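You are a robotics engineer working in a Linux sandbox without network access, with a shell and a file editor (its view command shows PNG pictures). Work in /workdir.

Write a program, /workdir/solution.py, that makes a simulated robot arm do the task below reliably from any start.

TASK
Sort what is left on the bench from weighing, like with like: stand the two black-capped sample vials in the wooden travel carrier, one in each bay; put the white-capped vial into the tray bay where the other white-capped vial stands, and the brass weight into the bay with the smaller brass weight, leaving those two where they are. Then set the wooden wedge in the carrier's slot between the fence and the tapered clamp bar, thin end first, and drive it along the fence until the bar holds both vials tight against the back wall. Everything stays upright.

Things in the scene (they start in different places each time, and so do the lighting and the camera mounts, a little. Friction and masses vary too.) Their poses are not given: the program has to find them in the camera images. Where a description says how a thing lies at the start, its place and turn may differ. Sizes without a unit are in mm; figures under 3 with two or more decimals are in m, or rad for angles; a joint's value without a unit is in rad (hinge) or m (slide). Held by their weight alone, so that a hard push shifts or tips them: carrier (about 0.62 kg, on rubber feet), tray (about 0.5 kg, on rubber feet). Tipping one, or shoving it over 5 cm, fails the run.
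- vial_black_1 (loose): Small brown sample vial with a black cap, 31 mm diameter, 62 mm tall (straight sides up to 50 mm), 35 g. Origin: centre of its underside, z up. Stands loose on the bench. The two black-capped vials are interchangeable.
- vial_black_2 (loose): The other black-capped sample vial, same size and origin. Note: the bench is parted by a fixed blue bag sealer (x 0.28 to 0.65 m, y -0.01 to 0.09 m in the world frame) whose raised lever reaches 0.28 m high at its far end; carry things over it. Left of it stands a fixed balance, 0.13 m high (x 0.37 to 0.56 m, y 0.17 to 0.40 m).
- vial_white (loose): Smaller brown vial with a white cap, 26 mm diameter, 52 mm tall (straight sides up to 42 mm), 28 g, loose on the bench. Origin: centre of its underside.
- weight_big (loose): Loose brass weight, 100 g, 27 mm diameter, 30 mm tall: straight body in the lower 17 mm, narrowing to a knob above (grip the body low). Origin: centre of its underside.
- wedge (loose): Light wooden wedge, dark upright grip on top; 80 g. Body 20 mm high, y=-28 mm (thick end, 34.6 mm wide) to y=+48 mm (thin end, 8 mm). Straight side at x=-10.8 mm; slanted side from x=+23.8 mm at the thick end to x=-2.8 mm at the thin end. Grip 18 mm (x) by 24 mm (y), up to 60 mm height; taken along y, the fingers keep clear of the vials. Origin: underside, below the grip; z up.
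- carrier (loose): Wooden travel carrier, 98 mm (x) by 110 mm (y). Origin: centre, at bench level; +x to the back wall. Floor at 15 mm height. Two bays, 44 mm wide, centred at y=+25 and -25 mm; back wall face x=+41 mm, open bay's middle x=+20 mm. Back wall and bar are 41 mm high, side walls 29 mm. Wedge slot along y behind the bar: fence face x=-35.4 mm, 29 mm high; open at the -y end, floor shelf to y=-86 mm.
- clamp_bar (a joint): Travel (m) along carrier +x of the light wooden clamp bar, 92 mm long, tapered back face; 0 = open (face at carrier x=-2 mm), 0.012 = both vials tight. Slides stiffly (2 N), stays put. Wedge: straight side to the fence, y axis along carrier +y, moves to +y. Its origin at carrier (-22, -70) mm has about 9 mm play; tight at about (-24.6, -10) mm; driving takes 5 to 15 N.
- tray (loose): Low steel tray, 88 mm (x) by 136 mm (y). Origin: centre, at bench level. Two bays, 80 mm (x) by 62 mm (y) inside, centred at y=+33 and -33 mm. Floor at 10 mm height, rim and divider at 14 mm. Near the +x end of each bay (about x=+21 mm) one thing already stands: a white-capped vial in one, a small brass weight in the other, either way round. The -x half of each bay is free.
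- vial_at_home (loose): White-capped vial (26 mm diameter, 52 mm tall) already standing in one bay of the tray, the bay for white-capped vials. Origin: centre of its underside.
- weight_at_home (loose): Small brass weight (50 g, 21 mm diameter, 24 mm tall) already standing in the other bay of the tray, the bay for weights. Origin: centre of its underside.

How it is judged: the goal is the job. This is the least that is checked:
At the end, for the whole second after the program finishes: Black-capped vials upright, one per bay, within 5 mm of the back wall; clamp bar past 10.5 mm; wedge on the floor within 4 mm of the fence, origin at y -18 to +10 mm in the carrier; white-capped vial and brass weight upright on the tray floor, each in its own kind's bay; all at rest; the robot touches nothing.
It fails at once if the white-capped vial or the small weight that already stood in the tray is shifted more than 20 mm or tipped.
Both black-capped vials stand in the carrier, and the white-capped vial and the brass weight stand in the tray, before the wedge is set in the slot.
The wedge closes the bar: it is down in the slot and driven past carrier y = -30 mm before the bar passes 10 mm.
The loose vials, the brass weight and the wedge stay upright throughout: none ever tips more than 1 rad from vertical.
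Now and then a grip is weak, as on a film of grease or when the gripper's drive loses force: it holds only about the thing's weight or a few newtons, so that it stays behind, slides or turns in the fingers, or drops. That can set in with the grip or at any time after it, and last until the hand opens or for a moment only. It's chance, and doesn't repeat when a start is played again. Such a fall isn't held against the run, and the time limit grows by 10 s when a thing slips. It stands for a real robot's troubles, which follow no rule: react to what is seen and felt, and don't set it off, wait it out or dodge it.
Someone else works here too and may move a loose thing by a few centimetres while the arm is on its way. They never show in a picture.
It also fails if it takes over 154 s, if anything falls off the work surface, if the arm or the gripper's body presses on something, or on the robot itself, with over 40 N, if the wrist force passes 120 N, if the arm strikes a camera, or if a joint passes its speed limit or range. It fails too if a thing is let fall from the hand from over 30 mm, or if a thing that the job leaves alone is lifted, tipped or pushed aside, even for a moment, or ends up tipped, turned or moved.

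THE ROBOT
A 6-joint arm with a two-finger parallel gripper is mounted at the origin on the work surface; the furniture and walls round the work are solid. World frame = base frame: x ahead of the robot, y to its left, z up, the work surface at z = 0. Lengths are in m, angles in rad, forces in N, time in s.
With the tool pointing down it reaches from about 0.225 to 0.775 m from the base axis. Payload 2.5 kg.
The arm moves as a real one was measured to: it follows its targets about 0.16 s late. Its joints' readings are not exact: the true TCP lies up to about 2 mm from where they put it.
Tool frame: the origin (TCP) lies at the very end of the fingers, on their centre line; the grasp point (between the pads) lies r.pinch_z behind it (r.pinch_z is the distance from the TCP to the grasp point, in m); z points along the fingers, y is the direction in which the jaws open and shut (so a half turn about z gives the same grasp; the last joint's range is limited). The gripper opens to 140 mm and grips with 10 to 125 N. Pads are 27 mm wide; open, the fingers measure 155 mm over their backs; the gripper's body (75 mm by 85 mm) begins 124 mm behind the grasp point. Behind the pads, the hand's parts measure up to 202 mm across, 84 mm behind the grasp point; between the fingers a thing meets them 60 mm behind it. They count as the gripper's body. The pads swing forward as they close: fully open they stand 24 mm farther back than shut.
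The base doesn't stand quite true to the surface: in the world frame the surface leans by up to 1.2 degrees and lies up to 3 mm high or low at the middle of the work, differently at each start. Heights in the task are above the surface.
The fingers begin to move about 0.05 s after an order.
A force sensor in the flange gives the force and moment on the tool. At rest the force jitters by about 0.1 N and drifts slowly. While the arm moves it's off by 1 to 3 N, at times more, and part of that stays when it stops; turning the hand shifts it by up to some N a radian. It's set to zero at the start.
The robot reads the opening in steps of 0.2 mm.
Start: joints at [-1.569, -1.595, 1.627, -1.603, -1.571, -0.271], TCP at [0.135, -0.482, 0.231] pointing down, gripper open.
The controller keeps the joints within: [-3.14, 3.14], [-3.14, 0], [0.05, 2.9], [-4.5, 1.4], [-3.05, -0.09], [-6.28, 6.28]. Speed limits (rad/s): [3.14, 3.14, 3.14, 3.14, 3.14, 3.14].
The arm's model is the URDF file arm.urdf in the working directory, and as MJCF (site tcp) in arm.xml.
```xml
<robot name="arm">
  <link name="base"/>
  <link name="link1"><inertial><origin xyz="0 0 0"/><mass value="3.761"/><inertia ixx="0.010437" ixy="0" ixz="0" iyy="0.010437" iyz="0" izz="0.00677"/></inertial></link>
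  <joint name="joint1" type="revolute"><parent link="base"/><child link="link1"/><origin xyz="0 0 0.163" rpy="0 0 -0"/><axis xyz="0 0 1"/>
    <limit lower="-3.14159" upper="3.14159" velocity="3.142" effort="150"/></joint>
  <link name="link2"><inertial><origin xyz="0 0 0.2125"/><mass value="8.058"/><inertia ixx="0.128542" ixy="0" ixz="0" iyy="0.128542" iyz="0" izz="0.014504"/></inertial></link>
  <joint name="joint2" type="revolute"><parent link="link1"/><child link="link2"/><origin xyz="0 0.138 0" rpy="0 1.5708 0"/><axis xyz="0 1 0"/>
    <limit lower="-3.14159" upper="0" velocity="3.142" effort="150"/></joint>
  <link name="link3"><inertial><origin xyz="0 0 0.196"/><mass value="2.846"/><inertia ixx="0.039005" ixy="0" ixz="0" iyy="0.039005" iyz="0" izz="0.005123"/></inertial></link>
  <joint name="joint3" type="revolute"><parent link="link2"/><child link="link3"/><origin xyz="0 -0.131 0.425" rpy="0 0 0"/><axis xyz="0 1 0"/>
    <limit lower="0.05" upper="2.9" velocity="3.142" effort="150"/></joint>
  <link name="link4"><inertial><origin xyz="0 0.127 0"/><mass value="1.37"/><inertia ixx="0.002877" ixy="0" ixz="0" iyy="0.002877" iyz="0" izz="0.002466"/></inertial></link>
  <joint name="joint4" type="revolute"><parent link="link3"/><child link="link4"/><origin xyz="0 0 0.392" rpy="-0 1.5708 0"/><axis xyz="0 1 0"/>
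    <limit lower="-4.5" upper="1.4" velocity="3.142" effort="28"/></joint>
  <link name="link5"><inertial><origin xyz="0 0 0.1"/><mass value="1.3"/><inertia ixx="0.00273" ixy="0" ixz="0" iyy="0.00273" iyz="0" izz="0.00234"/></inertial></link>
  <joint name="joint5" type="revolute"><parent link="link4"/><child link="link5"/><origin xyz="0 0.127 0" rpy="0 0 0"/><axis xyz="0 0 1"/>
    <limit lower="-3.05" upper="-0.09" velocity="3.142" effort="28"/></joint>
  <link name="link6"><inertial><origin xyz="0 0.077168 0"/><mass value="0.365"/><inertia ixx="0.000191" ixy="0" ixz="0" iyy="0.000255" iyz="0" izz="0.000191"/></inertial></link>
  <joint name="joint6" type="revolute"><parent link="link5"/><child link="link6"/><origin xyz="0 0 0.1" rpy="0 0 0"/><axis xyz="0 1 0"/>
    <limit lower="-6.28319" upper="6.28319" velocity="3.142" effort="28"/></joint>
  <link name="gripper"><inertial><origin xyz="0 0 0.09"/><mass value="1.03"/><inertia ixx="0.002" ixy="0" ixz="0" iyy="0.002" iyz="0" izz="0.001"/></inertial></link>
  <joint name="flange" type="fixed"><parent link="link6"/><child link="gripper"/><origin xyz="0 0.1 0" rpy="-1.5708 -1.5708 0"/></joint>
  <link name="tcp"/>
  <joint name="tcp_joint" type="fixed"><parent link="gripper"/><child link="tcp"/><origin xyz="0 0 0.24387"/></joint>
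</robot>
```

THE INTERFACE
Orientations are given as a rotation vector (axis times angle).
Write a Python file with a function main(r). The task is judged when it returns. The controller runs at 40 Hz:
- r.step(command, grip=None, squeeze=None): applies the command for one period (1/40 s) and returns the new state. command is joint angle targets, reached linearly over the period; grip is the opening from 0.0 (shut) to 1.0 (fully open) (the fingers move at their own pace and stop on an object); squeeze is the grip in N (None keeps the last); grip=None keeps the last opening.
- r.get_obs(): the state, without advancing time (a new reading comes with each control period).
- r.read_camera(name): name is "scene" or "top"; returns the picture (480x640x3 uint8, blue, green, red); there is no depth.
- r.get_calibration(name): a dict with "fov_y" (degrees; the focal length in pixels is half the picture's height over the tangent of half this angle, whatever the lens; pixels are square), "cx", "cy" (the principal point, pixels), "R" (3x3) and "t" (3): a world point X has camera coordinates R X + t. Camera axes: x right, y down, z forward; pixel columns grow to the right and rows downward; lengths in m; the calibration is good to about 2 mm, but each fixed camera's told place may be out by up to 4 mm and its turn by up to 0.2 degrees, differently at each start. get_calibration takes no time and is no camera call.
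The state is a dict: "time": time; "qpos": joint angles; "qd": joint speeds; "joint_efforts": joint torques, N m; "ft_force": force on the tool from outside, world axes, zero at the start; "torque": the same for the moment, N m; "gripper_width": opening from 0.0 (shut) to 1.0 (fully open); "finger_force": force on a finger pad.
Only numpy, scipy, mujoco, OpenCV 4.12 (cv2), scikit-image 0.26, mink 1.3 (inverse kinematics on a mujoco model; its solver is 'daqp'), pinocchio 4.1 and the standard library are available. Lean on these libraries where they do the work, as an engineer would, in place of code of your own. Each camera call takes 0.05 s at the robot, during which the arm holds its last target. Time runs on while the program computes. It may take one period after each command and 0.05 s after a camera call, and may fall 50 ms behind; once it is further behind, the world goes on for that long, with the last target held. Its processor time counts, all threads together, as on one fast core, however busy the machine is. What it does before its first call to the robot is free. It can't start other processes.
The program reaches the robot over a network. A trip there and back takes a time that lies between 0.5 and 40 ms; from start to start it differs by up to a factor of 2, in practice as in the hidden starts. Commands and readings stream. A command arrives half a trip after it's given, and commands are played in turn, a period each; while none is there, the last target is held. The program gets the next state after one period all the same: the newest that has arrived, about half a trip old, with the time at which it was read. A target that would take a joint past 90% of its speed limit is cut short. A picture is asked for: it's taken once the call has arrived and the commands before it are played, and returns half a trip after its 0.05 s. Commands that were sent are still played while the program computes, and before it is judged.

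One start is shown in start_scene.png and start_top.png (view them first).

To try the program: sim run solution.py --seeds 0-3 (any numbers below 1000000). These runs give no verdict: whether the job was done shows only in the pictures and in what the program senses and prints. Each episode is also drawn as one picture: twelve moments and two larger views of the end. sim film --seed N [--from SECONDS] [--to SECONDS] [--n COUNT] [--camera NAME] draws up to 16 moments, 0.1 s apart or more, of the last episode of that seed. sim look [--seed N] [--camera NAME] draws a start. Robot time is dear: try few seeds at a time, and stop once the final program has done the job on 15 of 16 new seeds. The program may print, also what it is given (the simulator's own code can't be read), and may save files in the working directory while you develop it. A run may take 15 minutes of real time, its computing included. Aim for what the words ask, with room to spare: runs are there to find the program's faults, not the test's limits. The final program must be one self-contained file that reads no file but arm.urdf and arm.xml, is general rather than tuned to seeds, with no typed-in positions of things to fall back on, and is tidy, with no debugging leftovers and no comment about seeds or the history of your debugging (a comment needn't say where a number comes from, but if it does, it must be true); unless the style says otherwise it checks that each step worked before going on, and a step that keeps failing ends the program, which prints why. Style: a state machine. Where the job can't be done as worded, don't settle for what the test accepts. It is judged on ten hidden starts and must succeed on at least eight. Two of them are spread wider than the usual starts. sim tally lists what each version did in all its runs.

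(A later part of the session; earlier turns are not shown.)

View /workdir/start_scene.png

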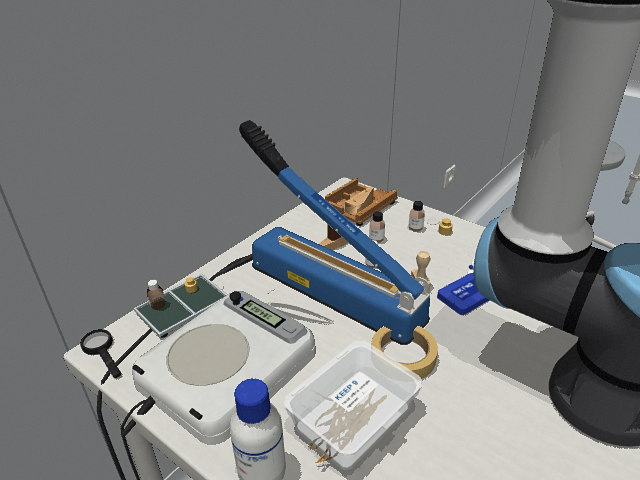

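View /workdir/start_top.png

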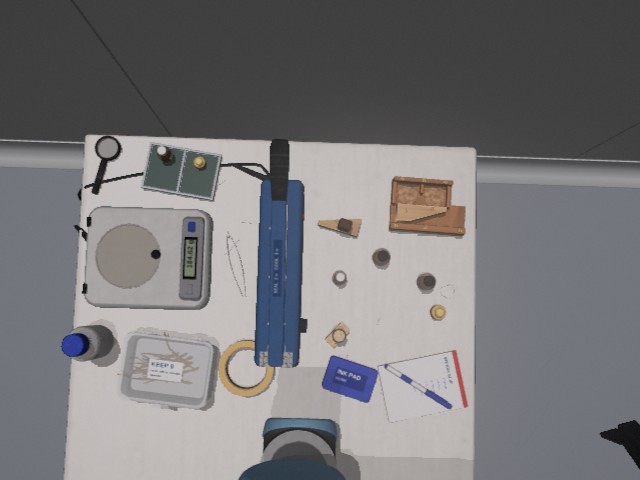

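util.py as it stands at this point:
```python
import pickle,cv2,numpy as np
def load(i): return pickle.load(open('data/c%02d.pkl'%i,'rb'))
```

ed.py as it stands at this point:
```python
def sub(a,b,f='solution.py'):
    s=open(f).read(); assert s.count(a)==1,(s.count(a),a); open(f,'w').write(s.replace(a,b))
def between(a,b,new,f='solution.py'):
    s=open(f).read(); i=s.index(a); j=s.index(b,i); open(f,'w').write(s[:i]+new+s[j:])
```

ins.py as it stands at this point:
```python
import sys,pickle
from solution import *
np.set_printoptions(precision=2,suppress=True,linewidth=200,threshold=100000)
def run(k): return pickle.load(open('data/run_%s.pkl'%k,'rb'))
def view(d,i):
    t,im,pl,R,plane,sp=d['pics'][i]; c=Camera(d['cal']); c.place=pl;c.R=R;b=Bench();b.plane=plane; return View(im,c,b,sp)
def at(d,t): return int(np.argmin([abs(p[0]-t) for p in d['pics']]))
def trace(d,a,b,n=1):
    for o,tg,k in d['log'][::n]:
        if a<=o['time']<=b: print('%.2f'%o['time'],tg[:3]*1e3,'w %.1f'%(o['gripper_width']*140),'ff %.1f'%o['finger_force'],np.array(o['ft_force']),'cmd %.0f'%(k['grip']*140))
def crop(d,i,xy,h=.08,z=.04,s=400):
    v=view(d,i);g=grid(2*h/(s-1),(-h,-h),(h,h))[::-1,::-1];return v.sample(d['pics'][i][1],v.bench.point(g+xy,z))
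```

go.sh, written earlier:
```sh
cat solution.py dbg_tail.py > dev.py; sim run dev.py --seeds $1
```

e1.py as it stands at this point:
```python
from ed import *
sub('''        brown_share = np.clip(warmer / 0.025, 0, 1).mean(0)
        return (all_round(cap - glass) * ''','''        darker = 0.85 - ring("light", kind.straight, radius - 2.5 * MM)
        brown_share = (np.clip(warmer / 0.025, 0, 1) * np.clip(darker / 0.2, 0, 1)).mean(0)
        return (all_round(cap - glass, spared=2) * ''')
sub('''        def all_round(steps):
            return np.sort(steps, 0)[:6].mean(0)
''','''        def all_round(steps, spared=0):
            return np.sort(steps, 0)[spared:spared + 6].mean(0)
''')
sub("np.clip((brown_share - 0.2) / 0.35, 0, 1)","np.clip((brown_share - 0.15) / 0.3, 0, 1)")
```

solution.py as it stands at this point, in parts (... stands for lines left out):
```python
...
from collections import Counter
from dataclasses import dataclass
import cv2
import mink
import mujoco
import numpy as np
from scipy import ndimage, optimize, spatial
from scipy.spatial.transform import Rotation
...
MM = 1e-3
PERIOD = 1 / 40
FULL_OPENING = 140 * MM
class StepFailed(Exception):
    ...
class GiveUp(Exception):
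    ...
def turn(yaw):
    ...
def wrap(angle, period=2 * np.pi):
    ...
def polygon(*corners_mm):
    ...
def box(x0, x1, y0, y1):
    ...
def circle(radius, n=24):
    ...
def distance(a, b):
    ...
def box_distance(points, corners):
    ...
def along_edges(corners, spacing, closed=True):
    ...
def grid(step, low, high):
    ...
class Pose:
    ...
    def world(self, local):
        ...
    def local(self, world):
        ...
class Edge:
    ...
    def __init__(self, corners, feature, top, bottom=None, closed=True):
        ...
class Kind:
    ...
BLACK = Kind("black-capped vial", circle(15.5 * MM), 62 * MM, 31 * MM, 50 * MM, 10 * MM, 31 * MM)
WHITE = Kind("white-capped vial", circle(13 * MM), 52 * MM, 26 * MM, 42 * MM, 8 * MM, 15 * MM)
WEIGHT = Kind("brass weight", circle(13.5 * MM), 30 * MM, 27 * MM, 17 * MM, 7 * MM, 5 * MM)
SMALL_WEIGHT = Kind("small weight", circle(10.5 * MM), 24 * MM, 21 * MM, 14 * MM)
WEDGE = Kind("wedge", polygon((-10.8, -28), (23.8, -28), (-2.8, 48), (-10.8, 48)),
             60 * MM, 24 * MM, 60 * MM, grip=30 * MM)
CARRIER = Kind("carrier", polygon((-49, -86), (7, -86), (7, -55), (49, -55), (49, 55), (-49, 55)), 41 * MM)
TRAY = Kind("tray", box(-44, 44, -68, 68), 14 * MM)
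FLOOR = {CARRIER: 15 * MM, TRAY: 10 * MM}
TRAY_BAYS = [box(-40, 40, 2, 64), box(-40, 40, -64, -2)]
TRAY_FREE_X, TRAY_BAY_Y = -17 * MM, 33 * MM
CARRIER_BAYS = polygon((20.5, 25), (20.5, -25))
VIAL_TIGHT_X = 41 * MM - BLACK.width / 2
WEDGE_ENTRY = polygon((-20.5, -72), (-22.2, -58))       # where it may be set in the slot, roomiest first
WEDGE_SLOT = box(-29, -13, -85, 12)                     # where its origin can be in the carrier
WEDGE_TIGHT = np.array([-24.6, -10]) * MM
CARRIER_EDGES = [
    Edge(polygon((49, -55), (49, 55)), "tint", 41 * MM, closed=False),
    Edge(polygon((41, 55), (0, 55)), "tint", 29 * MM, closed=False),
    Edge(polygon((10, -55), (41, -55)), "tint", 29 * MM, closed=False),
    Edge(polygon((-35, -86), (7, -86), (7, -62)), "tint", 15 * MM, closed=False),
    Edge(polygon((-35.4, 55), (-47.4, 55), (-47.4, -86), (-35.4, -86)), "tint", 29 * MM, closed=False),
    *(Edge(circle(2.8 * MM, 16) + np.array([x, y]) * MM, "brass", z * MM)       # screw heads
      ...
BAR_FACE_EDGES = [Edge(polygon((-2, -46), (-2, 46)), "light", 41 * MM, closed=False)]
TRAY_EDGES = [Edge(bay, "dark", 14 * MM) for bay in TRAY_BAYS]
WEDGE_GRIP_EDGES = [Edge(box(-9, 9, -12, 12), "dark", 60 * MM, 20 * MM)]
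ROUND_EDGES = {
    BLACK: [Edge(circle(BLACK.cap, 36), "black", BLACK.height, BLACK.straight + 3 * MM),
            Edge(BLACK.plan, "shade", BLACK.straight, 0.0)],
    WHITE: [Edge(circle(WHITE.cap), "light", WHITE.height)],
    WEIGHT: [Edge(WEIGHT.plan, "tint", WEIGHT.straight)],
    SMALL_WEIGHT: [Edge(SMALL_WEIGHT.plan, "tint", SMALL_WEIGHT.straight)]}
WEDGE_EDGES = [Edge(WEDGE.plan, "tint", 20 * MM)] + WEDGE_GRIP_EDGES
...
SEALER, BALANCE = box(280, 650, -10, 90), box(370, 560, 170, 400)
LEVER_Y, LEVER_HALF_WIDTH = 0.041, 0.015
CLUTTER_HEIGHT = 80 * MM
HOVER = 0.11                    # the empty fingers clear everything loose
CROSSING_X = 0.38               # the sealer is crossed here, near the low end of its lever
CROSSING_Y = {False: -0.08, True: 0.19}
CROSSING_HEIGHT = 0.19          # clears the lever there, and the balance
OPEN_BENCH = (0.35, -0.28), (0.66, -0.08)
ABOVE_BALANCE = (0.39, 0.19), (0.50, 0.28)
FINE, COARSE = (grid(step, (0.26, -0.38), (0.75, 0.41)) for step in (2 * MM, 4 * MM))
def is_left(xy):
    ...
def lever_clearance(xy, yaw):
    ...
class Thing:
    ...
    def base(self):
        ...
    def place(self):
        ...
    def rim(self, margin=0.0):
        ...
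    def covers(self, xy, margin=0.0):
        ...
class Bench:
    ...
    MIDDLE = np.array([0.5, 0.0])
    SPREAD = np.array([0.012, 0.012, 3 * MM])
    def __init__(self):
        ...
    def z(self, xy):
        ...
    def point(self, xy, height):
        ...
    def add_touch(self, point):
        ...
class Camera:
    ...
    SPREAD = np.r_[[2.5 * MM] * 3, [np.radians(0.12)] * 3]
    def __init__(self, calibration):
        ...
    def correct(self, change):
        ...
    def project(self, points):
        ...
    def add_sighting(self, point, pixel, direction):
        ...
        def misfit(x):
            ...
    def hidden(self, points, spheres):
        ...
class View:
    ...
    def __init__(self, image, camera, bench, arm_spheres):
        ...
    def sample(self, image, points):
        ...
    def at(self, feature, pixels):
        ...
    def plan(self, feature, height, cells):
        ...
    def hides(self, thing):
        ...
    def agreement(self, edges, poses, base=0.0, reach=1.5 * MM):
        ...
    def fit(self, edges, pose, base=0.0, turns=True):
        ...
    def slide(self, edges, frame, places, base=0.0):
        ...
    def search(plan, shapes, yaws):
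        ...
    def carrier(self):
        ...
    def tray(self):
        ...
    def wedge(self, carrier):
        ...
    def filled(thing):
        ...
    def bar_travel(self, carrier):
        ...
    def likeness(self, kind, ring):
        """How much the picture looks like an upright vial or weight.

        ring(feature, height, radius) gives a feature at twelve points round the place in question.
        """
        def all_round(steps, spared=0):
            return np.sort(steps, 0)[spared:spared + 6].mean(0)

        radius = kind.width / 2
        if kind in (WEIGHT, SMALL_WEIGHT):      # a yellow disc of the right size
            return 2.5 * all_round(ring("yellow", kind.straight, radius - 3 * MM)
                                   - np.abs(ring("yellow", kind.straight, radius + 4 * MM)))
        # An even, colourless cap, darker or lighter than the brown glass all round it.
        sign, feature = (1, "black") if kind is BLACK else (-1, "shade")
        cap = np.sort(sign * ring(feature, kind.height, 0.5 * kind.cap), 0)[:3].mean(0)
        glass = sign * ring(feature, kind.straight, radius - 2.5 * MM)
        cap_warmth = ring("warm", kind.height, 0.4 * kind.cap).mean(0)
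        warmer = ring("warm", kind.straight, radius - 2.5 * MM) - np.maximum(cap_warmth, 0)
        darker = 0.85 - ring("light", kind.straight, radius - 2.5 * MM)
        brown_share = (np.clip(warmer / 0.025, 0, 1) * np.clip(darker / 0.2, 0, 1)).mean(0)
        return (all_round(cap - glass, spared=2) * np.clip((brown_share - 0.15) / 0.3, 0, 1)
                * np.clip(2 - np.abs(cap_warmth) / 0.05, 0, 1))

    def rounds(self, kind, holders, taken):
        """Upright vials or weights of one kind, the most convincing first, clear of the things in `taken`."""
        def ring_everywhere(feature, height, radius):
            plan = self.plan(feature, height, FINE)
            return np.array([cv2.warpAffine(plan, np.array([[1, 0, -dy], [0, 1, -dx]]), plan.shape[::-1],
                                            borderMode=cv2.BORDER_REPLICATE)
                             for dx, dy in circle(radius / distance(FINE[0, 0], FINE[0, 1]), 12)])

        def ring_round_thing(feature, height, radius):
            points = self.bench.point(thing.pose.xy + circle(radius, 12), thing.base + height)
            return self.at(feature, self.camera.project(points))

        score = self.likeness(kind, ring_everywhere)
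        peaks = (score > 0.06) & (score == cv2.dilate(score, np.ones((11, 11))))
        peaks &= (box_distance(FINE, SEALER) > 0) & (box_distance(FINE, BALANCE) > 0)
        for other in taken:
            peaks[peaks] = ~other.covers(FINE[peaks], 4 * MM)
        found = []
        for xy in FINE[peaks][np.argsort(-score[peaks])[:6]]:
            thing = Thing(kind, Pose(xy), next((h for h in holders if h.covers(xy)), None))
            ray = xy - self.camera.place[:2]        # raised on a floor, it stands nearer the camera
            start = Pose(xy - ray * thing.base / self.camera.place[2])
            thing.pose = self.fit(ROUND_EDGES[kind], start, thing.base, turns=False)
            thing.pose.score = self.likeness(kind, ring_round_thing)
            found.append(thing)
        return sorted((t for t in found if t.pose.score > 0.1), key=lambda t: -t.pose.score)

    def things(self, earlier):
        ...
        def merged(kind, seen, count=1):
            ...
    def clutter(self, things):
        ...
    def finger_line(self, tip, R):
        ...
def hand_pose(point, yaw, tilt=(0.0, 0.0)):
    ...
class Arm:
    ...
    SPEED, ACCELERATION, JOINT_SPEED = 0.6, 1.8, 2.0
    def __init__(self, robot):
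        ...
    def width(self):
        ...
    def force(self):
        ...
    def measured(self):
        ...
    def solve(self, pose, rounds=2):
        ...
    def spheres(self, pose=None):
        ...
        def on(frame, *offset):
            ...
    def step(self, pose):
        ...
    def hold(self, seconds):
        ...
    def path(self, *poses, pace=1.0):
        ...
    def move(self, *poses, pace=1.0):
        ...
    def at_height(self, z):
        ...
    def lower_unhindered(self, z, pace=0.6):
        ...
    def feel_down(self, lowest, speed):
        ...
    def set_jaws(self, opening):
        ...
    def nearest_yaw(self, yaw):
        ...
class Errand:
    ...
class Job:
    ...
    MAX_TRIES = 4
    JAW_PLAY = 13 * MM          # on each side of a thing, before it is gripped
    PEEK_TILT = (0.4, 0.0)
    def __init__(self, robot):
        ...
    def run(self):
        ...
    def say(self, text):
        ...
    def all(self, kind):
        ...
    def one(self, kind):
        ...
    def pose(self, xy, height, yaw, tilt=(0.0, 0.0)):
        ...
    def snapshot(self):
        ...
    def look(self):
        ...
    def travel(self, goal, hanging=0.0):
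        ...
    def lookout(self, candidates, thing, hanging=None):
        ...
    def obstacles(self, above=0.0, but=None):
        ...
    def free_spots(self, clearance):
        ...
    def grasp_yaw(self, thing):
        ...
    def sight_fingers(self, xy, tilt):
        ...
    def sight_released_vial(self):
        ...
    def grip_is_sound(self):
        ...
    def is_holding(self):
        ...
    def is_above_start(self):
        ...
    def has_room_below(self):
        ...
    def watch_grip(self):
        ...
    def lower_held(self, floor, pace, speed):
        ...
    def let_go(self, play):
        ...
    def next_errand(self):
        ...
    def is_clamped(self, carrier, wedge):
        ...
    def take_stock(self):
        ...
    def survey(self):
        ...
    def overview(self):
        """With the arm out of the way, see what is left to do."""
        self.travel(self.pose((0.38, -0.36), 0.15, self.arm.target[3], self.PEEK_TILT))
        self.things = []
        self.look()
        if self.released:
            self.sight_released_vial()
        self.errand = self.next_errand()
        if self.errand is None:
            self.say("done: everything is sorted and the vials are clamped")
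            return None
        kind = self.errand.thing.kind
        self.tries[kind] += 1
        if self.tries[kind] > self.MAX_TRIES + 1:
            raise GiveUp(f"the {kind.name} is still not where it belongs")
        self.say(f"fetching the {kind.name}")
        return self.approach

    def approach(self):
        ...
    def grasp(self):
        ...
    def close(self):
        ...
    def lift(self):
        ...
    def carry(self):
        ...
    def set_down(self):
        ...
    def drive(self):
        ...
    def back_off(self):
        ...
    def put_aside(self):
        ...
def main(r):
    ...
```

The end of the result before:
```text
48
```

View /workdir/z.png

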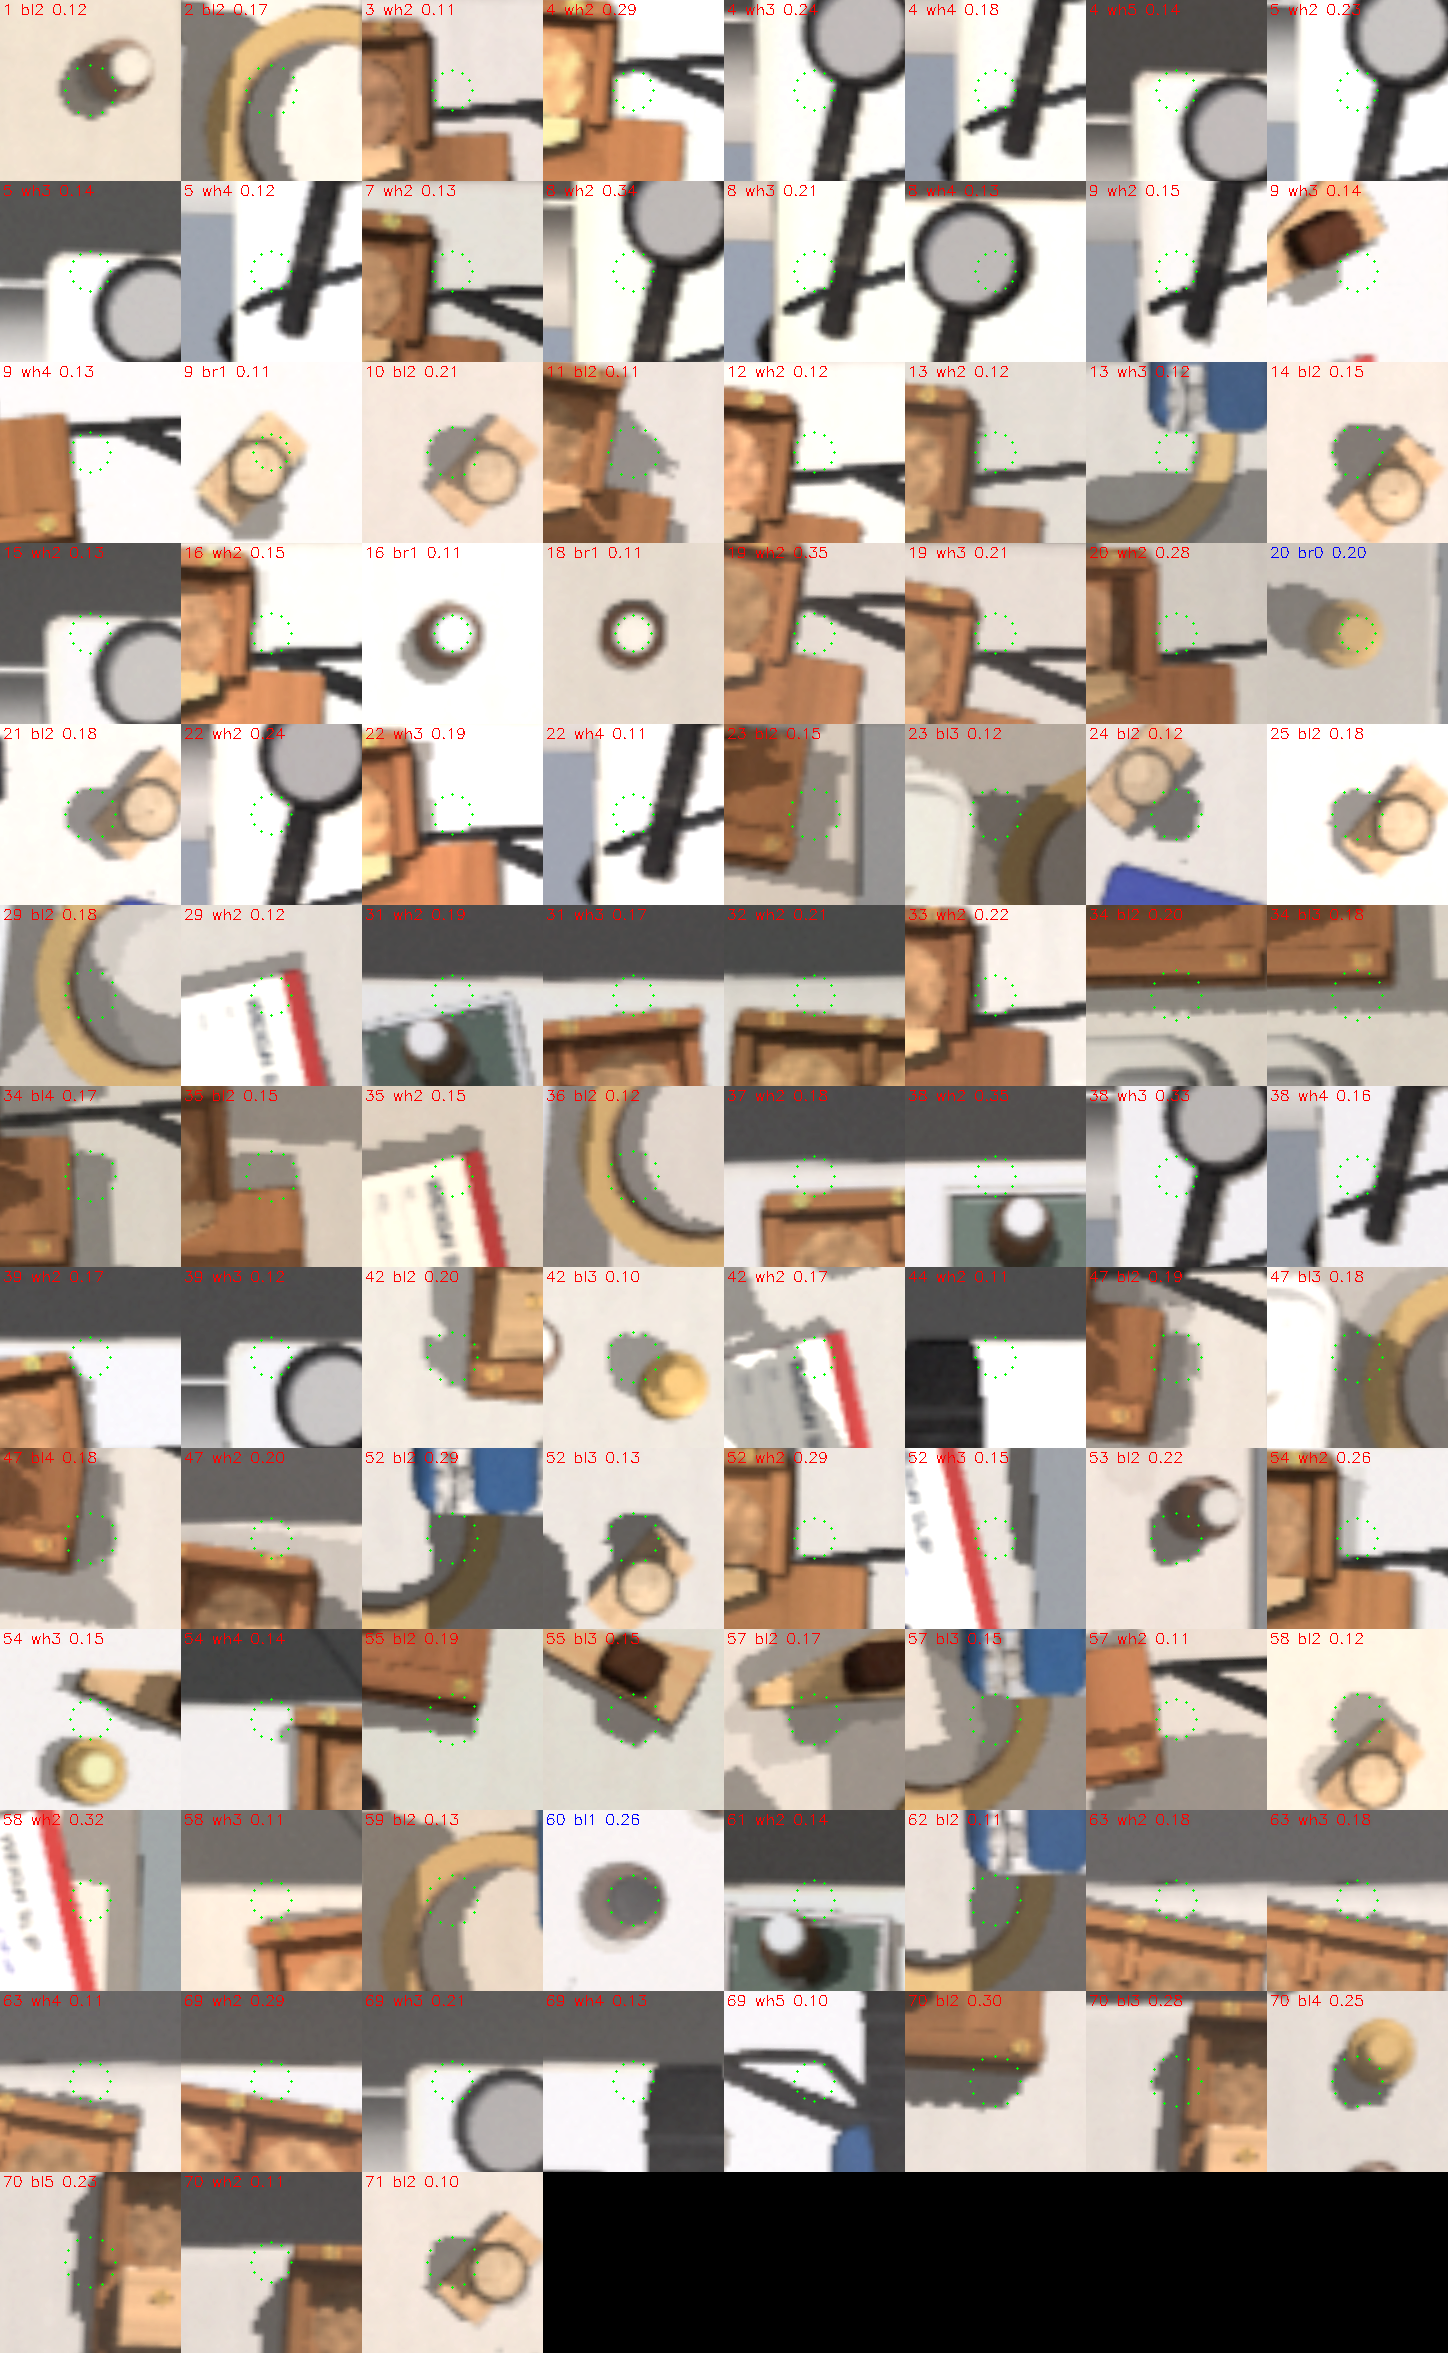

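```bash
cd /workdir; cat > t7.py <<'E'
import numpy as np,sys
from util import load
src=open('solution.py').read()
D=[load(i) for i in range(72)];far=np.array([[5.,5,0,.01]])
import types
for sp,lo,w,dk in [(0,.2,.35,.85),(1,.2,.35,.85),(0,.2,.35,.95),(1,.3,.25,.95),(1,.3,.3,1.05)]:
    s=src.replace('spared=2','spared=%d'%sp).replace('(brown_share - 0.15) / 0.3','(brown_share - %g) / %g'%(lo,w)).replace('darker = 0.85','darker = %g'%dk).replace('t.pose.score > 0.1','t.pose.score > 0.0')
    m=types.ModuleType('m');sys.modules['m']=m;exec(s,m.__dict__);R=[]
    for d in D:
        v=m.View(d['top'][0],m.Camera(d['top_cal']),m.Bench(),far);T=[v.carrier(),v.tray()];T.append(v.wedge(T[0]))
        R.append([([t.pose.score for t in v.rounds(k,T[:2],tk)]+[0,0])[1:3] for k,tk in ((m.BLACK,T[1:3]),(m.WHITE,[T[0],T[2]]))])
    R=np.array(R);print(sp,lo,w,dk,*['| true %s false %s ratio %s'%(np.sort(R[:,k,0])[:3].round(2),np.sort(R[:,k,1])[-3:].round(2),np.sort(R[:,k,1]/R[:,k,0])[-2:].round(2)) for k in (0,1)])
E
python3 t7.py
```

```text
0 0.2 0.35 0.85 | true [0.22 0.22 0.27] false [0.08 0.09 0.11] ratio [0.18 0.25] | true [0.15 0.24 0.25] false [0.05 0.13 0.13] ratio [0.23 0.37]
1 0.2 0.35 0.85 | true [0.24 0.25 0.28] false [0.1  0.13 0.14] ratio [0.23 0.27] | true [0.22 0.32 0.33] false [0.19 0.21 0.24] ratio [0.41 0.49]
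0 0.2 0.35 0.95 | true [0.22 0.22 0.27] false [0.12 0.12 0.12] ratio [0.28 0.31] | true [0.15 0.24 0.25] false [0.06 0.13 0.15] ratio [0.25 0.37]
1 0.3 0.25 0.95 | true [0.24 0.25 0.28] false [0.1  0.1  0.12] ratio [0.2 0.2] | true [0.22 0.32 0.33] false [0.19 0.21 0.23] ratio [0.41 0.49]
1 0.3 0.3 1.05 | true [0.24 0.25 0.28] false [0.14 0.15 0.17] ratio [0.24 0.6 ] | true [0.22 0.32 0.33] false [0.18 0.19 0.2 ] ratio [0.41 0.42]
```

```bash
cd /workdir; cat > e1.py <<'E'
from ed import *
sub("all_round(cap - glass, spared=2)","all_round(cap - glass)")
sub('''        def all_round(steps, spared=0):
            return np.sort(steps, 0)[spared:spared + 6].mean(0)
''','''        def all_round(steps):
            return np.sort(steps, 0)[:6].mean(0)
''')
sub("np.clip((brown_share - 0.15) / 0.3, 0, 1)","np.clip((brown_share - 0.2) / 0.35, 0, 1)")
sub("t.pose.score > 0.1)","t.pose.score > 0.08)")
sub("(score > 0.06)","(score > 0.04)")
sub('''        self.travel(self.pose((0.38, -0.36), 0.15, self.arm.target[3], self.PEEK_TILT))
''','''        back = 0.05 * self.failures["overview"]         # a second look is taken with other shadows
        self.travel(self.pose((0.38 - back, -0.36 - back / 2), 0.15, self.arm.target[3], self.PEEK_TILT))
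''')
E
python3 e1.py; time bash go.sh 20,105,136,138,102,134
```

```text
seed 20: ran (99.82 s, 5.85 s of it while the program computed)
  peaks (forces smoothed over 0.04 s; joint_speed as a share of its limit): {'wrist_N': 20.52, 'joint_speed': 0.6}; upsets: ['vial_black_1 was moved 26 mm at 1.4 s']
  printed:
      22.6 s  fetching the black-capped vial
      26.5 s  lift: the black-capped vial is slipping
      28.6 s  fetching the black-capped vial
      42.0 s  fetching the black-capped vial
      55.8 s  fetching the white-capped vial
      68.2 s  fetching the brass weight
      78.7 s  fetching the wedge
      95.0 s  wedge driven with 5 N
      98.0 s  bar at 11.6 mm, vials 1.3 mm off the back wall, wedge at [-24.2  -8.7] mm
      98.0 s  done: everything is sorted and the vials are clamped
    sight 0.4 -2.6 -0.5 -0.0 0.0 0.2 -0.2 1.6 0.3 0.2 plane [ 0.0111 -0.0129 -0.0004]
    key 122552
    weak [[26.46, 27.03, 0.03, 0.91], [62.51, 66.41, 0.13, 10.48]] q3max 2.41
seed 105: ran (107.26 s, 6.39 s of it while the program computed)
  peaks (forces smoothed over 0.04 s; joint_speed as a share of its limit): {'wrist_N': 20.9, 'joint_speed': 0.61}; upsets: ['vial_black_1 was moved 29 mm at 4.0 s']
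  printed:
      22.7 s  fetching the black-capped vial
      35.1 s  fetching the black-capped vial
      40.1 s  lift: the black-capped vial is slipping
      42.4 s  fetching the black-capped vial
      54.6 s  fetching the white-capped vial
      69.4 s  fetching the brass weight
      82.8 s  fetching the wedge
      86.5 s  lift: the wedge is slipping
      88.6 s  fetching the wedge
     103.6 s  wedge driven with 6 N
     105.5 s  bar at 12.0 mm, vials 0.4 mm off the back wall, wedge at [-23.8 -10.5] mm
     105.5 s  done: everything is sorted and the vials are clamped
    sight -1.3 3.9 -0.5 -0.1 -0.4 0.1 0.3 -0.1 -0.3 -0.1 0.2 -0.1 plane [-0.0098 -0.0019  0.0018]
    key 328677
    weak [[40.08, 40.61, 0.03, 1.11], [86.52, 87.09, 0.04, 6.01]] q3max 2.52
seed 136: ran (100.57 s, 5.9 s of it while the program computed)
  peaks (forces smoothed over 0.04 s; joint_speed as a share of its limit): {'wrist_N': 26.97, 'joint_speed': 0.59}; upsets: ['vial_black_1 was moved 29 mm at 1.6 s']
  printed:
      23.6 s  fetching the black-capped vial
      34.2 s  fetching the black-capped vial
      39.0 s  lift: the black-capped vial is slipping
      42.0 s  fetching the black-capped vial
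      53.5 s  fetching the white-capped vial
      68.1 s  fetching the brass weight
      81.4 s  fetching the wedge
      97.1 s  wedge driven with 6 N
      98.8 s  bar at 11.8 mm, vials 0.0 mm off the back wall, wedge at [-24.  -10.5] mm
      98.8 s  done: everything is sorted and the vials are clamped
    sight -1.7 3.0 -0.4 0.9 0.2 -0.3 0.2 0.4 0.1 -0.7 -0.0 0.4 plane [-0.0035  0.007  -0.0017]
    key 231115
    weak [[39.0, 39.08, 0.06, 2.86]] q3max 2.52
seed 138: ran (92.78 s, 5.34 s of it while the program computed)
  peaks (forces smoothed over 0.04 s; joint_speed as a share of its limit): {'wrist_N': 22.77, 'joint_speed': 0.6}
  printed:
      23.1 s  fetching the black-capped vial
      34.4 s  fetching the black-capped vial
      46.6 s  fetching the white-capped vial
      60.8 s  fetching the brass weight
      73.8 s  fetching the wedge
      89.2 s  wedge driven with 5 N
      90.9 s  bar at 11.8 mm, vials 0.3 mm off the back wall, wedge at [-24.1  -9.5] mm
      90.9 s  done: everything is sorted and the vials are clamped
    sight -0.8 0.1 -0.4 -2.9 0.0 0.6 -0.0 -0.1 -0.1 0.6 plane [-0.0065 -0.0067 -0.0033]
    key 187975
    weak [] q3max 2.52
seed 102: ran (96.52 s, 6.65 s of it while the program computed)
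  peaks (forces smoothed over 0.04 s; joint_speed as a share of its limit): {'wrist_N': 28.81, 'joint_speed': 0.57}; upsets: ['vial_black_1 was moved 26 mm at 1.7 s']
  printed:
      24.4 s  fetching the black-capped vial
      35.2 s  fetching the black-capped vial
      46.3 s  fetching the white-capped vial
      60.7 s  fetching the brass weight
      73.7 s  fetching the wedge
      88.6 s  wedge driven with 5 N
      90.4 s  overview: the wedge is not to be seen standing anywhere
      91.5 s  overview: the wedge is not to be seen standing anywhere
      92.5 s  overview: the wedge is not to be seen standing anywhere
      93.6 s  overview: the wedge is not to be seen standing anywhere
      94.7 s  overview: the wedge is not to be seen standing anywhere
      94.7 s  giving up: overview keeps failing: the wedge is not to be seen standing anywhere
    sight -3.0 1.4 -0.4 0.0 0.3 0.1 0.1 0.3 0.1 0.1 -0.4 0.0 plane [ 0.0001  0.0122 -0.0025]
    key 313899
    weak [] q3max 2.49
seed 134: ran (97.06 s, 5.61 s of it while the program computed)
  peaks (forces smoothed over 0.04 s; joint_speed as a share of its limit): {'wrist_N': 27.97, 'joint_speed': 0.59}; upsets: ['vial_black_1 was moved 31 mm at 1.7 s']
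  printed:
       2.3 s  survey: something now stands where the bench was to be felt
      25.7 s  fetching the black-capped vial
      39.0 s  fetching the black-capped vial
      52.5 s  fetching the white-capped vial
      64.4 s  fetching the brass weight
      75.1 s  fetching the wedge
      92.3 s  wedge driven with 4 N
      95.2 s  bar at 12.2 mm, vials 0.4 mm off the back wall, wedge at [-23.3 -10.1] mm
      95.2 s  done: everything is sorted and the vials are clamped
    sight -0.4 0.1 -3.0 -0.4 0.1 -0.2 -0.1 0.5 0.5 0.2 -0.3 -0.0 -0.0 plane [-0.0135  0.0115 -0.003 ]
    key 67151
    weak [[81.35, 81.42, 0.22, 5.92], [87.1, 92.28, 0.04, 26.33]] q3max 2.49
seed 20 drawn, picture: /workdir/pics/film_95_20.png
seed 102 drawn, picture: /workdir/pics/film_95_102.png
seed 105 drawn, picture: /workdir/pics/film_95_105.png
seed 134 drawn, picture: /workdir/pics/film_95_134.png
seed 136 drawn, picture: /workdir/pics/film_95_136.png
seed 138 drawn, picture: /workdir/pics/film_95_138.png
6 run

real	5m11.413s
user	0m0.034s
sys	0m0.017s
```

```bash
cd /workdir; python3 -c "
from ins import *
import glob
slot = grid(1 * MM, WEDGE_SLOT[0] + MM, WEDGE_SLOT[2] - MM).reshape(-1, 2)
ims=[]
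for k in (313899,122552,67151,187975):
  d=run(k);i=len(d['pics'])-1;v=view(d,i);c=v.carrier();ims.append(crop(d,i,c.pose.xy,s=400))
for f in glob.glob('data/run_*'):
  d=pickle.load(open(f,'rb'));i=len(d['pics'])-1;v=view(d,i);c=v.carrier();o=[]
  v.features['shade2']=v.features['shade']/2
  for E in (WEDGE_GRIP_EDGES,[Edge(box(-9, 9, -12, 12), 'shade2', 60 * MM, 20 * MM)]):
    for j in (i,0):
      v=view(d,j);v.features['shade2']=v.features['shade']/2;c=v.carrier();p=v.slide(E,c.pose,slot,.015);o+=[round(float(p.score),2),c.pose.local(p.xy)*1e3]
  print(f,*o)
d=run(187975);L=d['log'];tt=np.array([o['time'] for o,_,_ in L]);row=[]
for i in range(1,7):
    v=view(d,i);j=np.argmin(abs(tt-d['pics'][i][0]));tg=L[j][1];c=v.camera.project(tg[:3]).astype(int)
    row.append(cv2.resize(d['pics'][i][1][c[1]-30:c[1]+30,c[0]-30:c[0]+30],(266,266),interpolation=cv2.INTER_CUBIC))
d=run(122552);i=len(d['pics'])-1;v=view(d,i)
cv2.imwrite('z.png',np.vstack([np.hstack(ims)[:,:1596],np.hstack(row),np.hstack([crop(d,i,v.tray().pose.xy,s=399)]+[cv2.resize(d['pics'][j][1][100:400,250:550],(399,399)) for j in (at(d,58),at(d,63),at(d,68))])]))
trace(run(122552),62.2,67,6);print();trace(run(67151),81.2,81.6,2);trace(run(67151),85.5,89,5)
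"
```

View /workdir/z.png

```text
data/run_328677.pkl 0.58 [-24. -10.] 0.29 [-14. -66.] 0.61 [-24. -11.] 0.19 [-14. -66.]
data/run_43766.pkl 0.55 [-24. -10.] 0.23 [-14. -78.] 0.53 [-24. -10.] 0.15 [-14. -77.]
data/run_75614.pkl 0.53 [-24.  -9.] 0.3 [-15. -77.] 0.57 [-24.  -9.] 0.21 [-16. -76.]
data/run_229895.pkl 0.5 [-24. -10.] 0.21 [-14. -68.] 0.44 [-24. -10.] 0.12 [-14. -68.]
data/run_27002.pkl 0.6 [-24. -11.] 0.21 [-14. -63.] 0.58 [-24. -11.] 0.14 [-28. -23.]
data/run_43277.pkl 0.56 [-24. -10.] 0.22 [-14. -63.] 0.55 [-24. -11.] 0.14 [-14. -63.]
data/run_187975.pkl 0.46 [-24. -10.] 0.14 [-14. -60.] 0.39 [-24. -10.] 0.09 [-14. -60.]
data/run_122552.pkl 0.46 [-24.  -9.] 0.19 [-28. -76.] 0.46 [-24.  -8.] 0.18 [-28. -37.]
data/run_53130.pkl 0.56 [-24. -10.] 0.31 [-14. -78.] 0.51 [-24. -10.] 0.22 [-14. -78.]
data/run_125641.pkl 0.53 [-24. -11.] 0.17 [-15. -63.] 0.54 [-24. -12.] 0.13 [-15. -63.]
data/run_82761.pkl 0.3 [-14. -68.] 0.29 [-14. -68.] 0.2 [-14. -67.] 0.2 [-14. -67.]
data/run_313899.pkl 0.38 [-24. -11.] 0.24 [-14. -65.] 0.38 [-24. -11.] 0.17 [-14. -65.]
data/run_172823.pkl 0.52 [-24.  -9.] 0.29 [-14. -78.] 0.53 [-24.  -9.] 0.22 [-14. -78.]
data/run_51051.pkl 0.54 [-24. -10.] 0.19 [-15. -68.] 0.53 [-23. -10.] 0.15 [-28. -26.]
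data/run_89934.pkl 0.6 [-24. -10.] 0.28 [-14. -63.] 0.57 [-24. -10.] 0.18 [-14. -63.]
data/run_67151.pkl 0.54 [-23. -10.] 0.18 [-28. -77.] 0.53 [-23. -10.] 0.14 [-28. -77.]
data/run_231115.pkl 0.53 [-24. -10.] 0.29 [-14. -63.] 0.54 [-24. -11.] 0.21 [-14. -62.]
data/run_341.pkl 0.56 [-24.  -9.] 0.3 [-14. -76.] 0.58 [-24.  -9.] 0.21 [-14. -76.]
62.33 [ 461.72 -136.48  125.96] w 24.4 ff 25.2 [ 5.48 -3.64 -0.54] cmd 0
62.48 [ 512.57 -151.65  126.72] w 24.9 ff 17.9 [ 5.51 -4.65 -0.05] cmd 0
62.63 [ 566.01 -167.6   127.53] w 25.3 ff 10.5 [ 6.31 -4.99 -1.07] cmd 0
62.78 [ 592.02 -175.36  127.92] w 25.3 ff 10.5 [ 8.26 -5.85  0.28] cmd 0
62.93 [ 593.79 -175.89  127.72] w 25.3 ff 10.5 [ 7.29 -5.17 -0.16] cmd 0
63.08 [ 593.79 -175.89  117.9 ] w 25.3 ff 10.5 [ 7.06 -4.58  0.38] cmd 0
63.23 [ 593.79 -175.89   93.06] w 25.3 ff 10.5 [ 6.9  -5.44  0.92] cmd 0
63.38 [ 593.79 -175.89   67.81] w 25.3 ff 10.5 [ 6.56 -4.59  0.32] cmd 0
63.53 [ 593.79 -175.89   57.26] w 25.3 ff 10.5 [ 6.52 -4.91 -1.23] cmd 0
63.68 [ 593.79 -175.89   56.94] w 25.3 ff 10.5 [ 6.7  -3.56 -0.7 ] cmd 0
63.83 [ 593.79 -175.89   56.94] w 25.3 ff 10.5 [ 6.77 -4.54 -0.27] cmd 0
63.98 [ 593.79 -175.89   56.59] w 25.3 ff 10.5 [ 6.52 -4.54 -0.23] cmd 0
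64.13 [ 593.79 -175.89   54.49] w 25.3 ff 10.5 [ 6.74 -4.76 -0.33] cmd 0
64.28 [ 593.79 -175.89   52.39] w 25.3 ff 10.5 [ 7.14 -4.54  0.22] cmd 0
64.43 [ 593.79 -175.89   50.29] w 25.3 ff 10.5 [ 6.99 -4.76  0.13] cmd 0
64.58 [ 593.79 -175.89   48.19] w 25.3 ff 10.5 [ 6.94 -4.45 -0.27] cmd 0
64.73 [ 593.79 -175.89   46.09] w 25.3 ff 10.5 [ 7.18 -4.31  0.06] cmd 0
64.88 [ 593.79 -175.89   43.99] w 25.3 ff 10.5 [ 7.13 -4.52 -0.02] cmd 0
65.03 [ 593.79 -175.89   41.89] w 25.3 ff 10.5 [ 7.28 -4.51  0.28] cmd 0
65.18 [ 593.79 -175.89   39.79] w 25.3 ff 10.5 [ 7.19 -4.91 -0.16] cmd 0
65.33 [ 593.79 -175.89   37.69] w 25.3 ff 10.5 [ 6.93 -4.98  0.51] cmd 0
65.48 [ 593.79 -175.89   35.59] w 25.3 ff 10.5 [ 7.04 -4.32 -0.07] cmd 0
65.63 [ 593.79 -175.89   33.49] w 25.3 ff 10.5 [ 7.4  -4.56  0.23] cmd 0
65.78 [ 593.79 -175.89   31.39] w 25.3 ff 10.5 [ 6.85 -5.03  0.39] cmd 0
65.93 [ 593.79 -175.89   29.29] w 25.3 ff 10.5 [ 7.13 -4.69  0.12] cmd 0
66.08 [ 593.79 -175.89   27.19] w 25.3 ff 10.5 [ 6.81 -4.84 -0.35] cmd 0
66.23 [ 593.79 -175.89   25.94] w 25.3 ff 10.6 [ 6.64 -4.23  1.74] cmd 0
66.38 [ 593.79 -175.89   25.94] w 25.3 ff 10.5 [ 7.33 -4.48  1.38] cmd 0
66.53 [ 593.79 -175.89   25.94] w 33.6 ff 0.0 [ 7.66 -4.2   0.01] cmd 34
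66.68 [ 593.79 -175.89   26.02] w 34.0 ff 0.0 [ 7.42 -4.34  0.5 ] cmd 34
66.83 [ 593.79 -175.89   42.08] w 34.0 ff 0.0 [ 7.26 -4.91 -1.47] cmd 34
66.98 [ 593.79 -175.89   83.44] w 34.0 ff 0.0 [ 6.12 -4.82  0.05] cmd 34

81.22 [380.   -57.37 217.97] w 22.1 ff 49.5 [-3.44  1.31 -0.12] cmd 0
81.28 [380.   -41.97 218.14] w 22.1 ff 49.5 [-3.69  0.36 -0.81] cmd 0
81.33 [380.   -22.68 218.36] w 22.7 ff 36.2 [-3.41  0.06 -0.25] cmd 0
81.38 [380.    -0.16 218.62] w 23.6 ff 8.1 [-3.71  0.45 -0.88] cmd 0
81.42 [380.    24.73 218.91] w 23.8 ff 5.9 [-4.19  1.05 -1.41] cmd 0
81.47 [380.    50.93 219.21] w 21.5 ff 54.7 [-3.59 -0.16 -1.51] cmd 0
81.53 [380.    77.31 219.51] w 21.5 ff 54.7 [-4.37  0.39  0.24] cmd 0
81.58 [380.   102.72 219.8 ] w 21.5 ff 54.7 [-3.73  3.57 -0.78] cmd 0
85.58 [617.57 168.18  50.55] w 21.5 ff 54.8 [-3.74  3.1  -0.58] cmd 0
85.70 [617.57 168.18  48.8 ] w 21.5 ff 54.8 [-3.83  2.86 -0.52] cmd 0
85.83 [617.57 168.18  47.05] w 21.5 ff 54.8 [-3.54  2.96 -0.46] cmd 0
85.95 [617.57 168.18  48.73] w 21.5 ff 56.1 [-4.19  2.94 12.42] cmd 0
86.08 [617.57 168.18  48.23] w 29.5 ff 0.0 [-3.13  2.91  0.58] cmd 32
86.20 [617.57 168.18  48.23] w 31.9 ff 0.0 [-3.47  2.89  0.66] cmd 32
86.33 [617.57 168.18  44.05] w 31.9 ff 0.0 [-3.19  2.89  0.96] cmd 32
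86.45 [617.57 168.18  42.35] w 31.9 ff 0.0 [-3.75  3.61  0.07] cmd 32
86.58 [617.57 168.18  42.35] w 31.9 ff 0.0 [-2.71  3.1   0.34] cmd 32
86.70 [617.57 168.18  42.35] w 24.2 ff 2.2 [-3.87  1.13  2.77] cmd 0
86.83 [617.57 168.18  42.35] w 22.1 ff 50.3 [-3.42  2.78  4.37] cmd 0
86.95 [617.57 168.18  43.35] w 22.1 ff 50.1 [-3.08  3.65  1.04] cmd 0
87.08 [617.57 168.18  43.35] w 22.7 ff 32.4 [-3.16  3.41 -0.26] cmd 0
87.20 [617.57 168.18  43.35] w 23.1 ff 26.4 [-3.18  2.99 -0.84] cmd 0
87.33 [617.57 168.18  42.64] w 23.1 ff 26.4 [-3.44  3.59 -0.49] cmd 0
87.45 [617.11 169.49  42.32] w 23.1 ff 26.4 [-3.    2.45  2.15] cmd 0
87.58 [616.36 171.67  42.3 ] w 23.1 ff 26.4 [-2.52  2.28  3.35] cmd 0
87.70 [615.6  173.85  42.29] w 23.1 ff 26.4 [-3.08  2.51  2.79] cmd 0
87.83 [614.85 176.03  42.28] w 23.1 ff 26.4 [-3.16  2.34  2.74] cmd 0
87.95 [614.08 178.21  42.28] w 23.1 ff 26.4 [-2.47  2.52  2.67] cmd 0
88.08 [613.33 180.39  42.27] w 23.1 ff 26.4 [-3.54  1.88  3.12] cmd 0
88.20 [612.57 182.56  42.26] w 23.1 ff 26.4 [-1.92  2.74  2.28] cmd 0
88.33 [611.84 184.75  42.24] w 23.1 ff 26.4 [-2.46  2.85  2.04] cmd 0
88.45 [611.3  186.95  42.22] w 23.1 ff 26.4 [-2.47  2.68  1.63] cmd 0
88.58 [611.06 189.19  42.19] w 23.1 ff 26.4 [-2.37  2.09  1.46] cmd 0
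88.70 [610.81 191.42  42.15] w 23.1 ff 26.4 [-2.23  2.07  1.9 ] cmd 0
88.83 [610.57 193.66  42.12] w 23.1 ff 26.4 [-2.78  2.19  2.47] cmd 0
88.95 [610.32 195.9   42.1 ] w 23.1 ff 26.4 [-2.66  1.68  2.9 ] cmd 0
```

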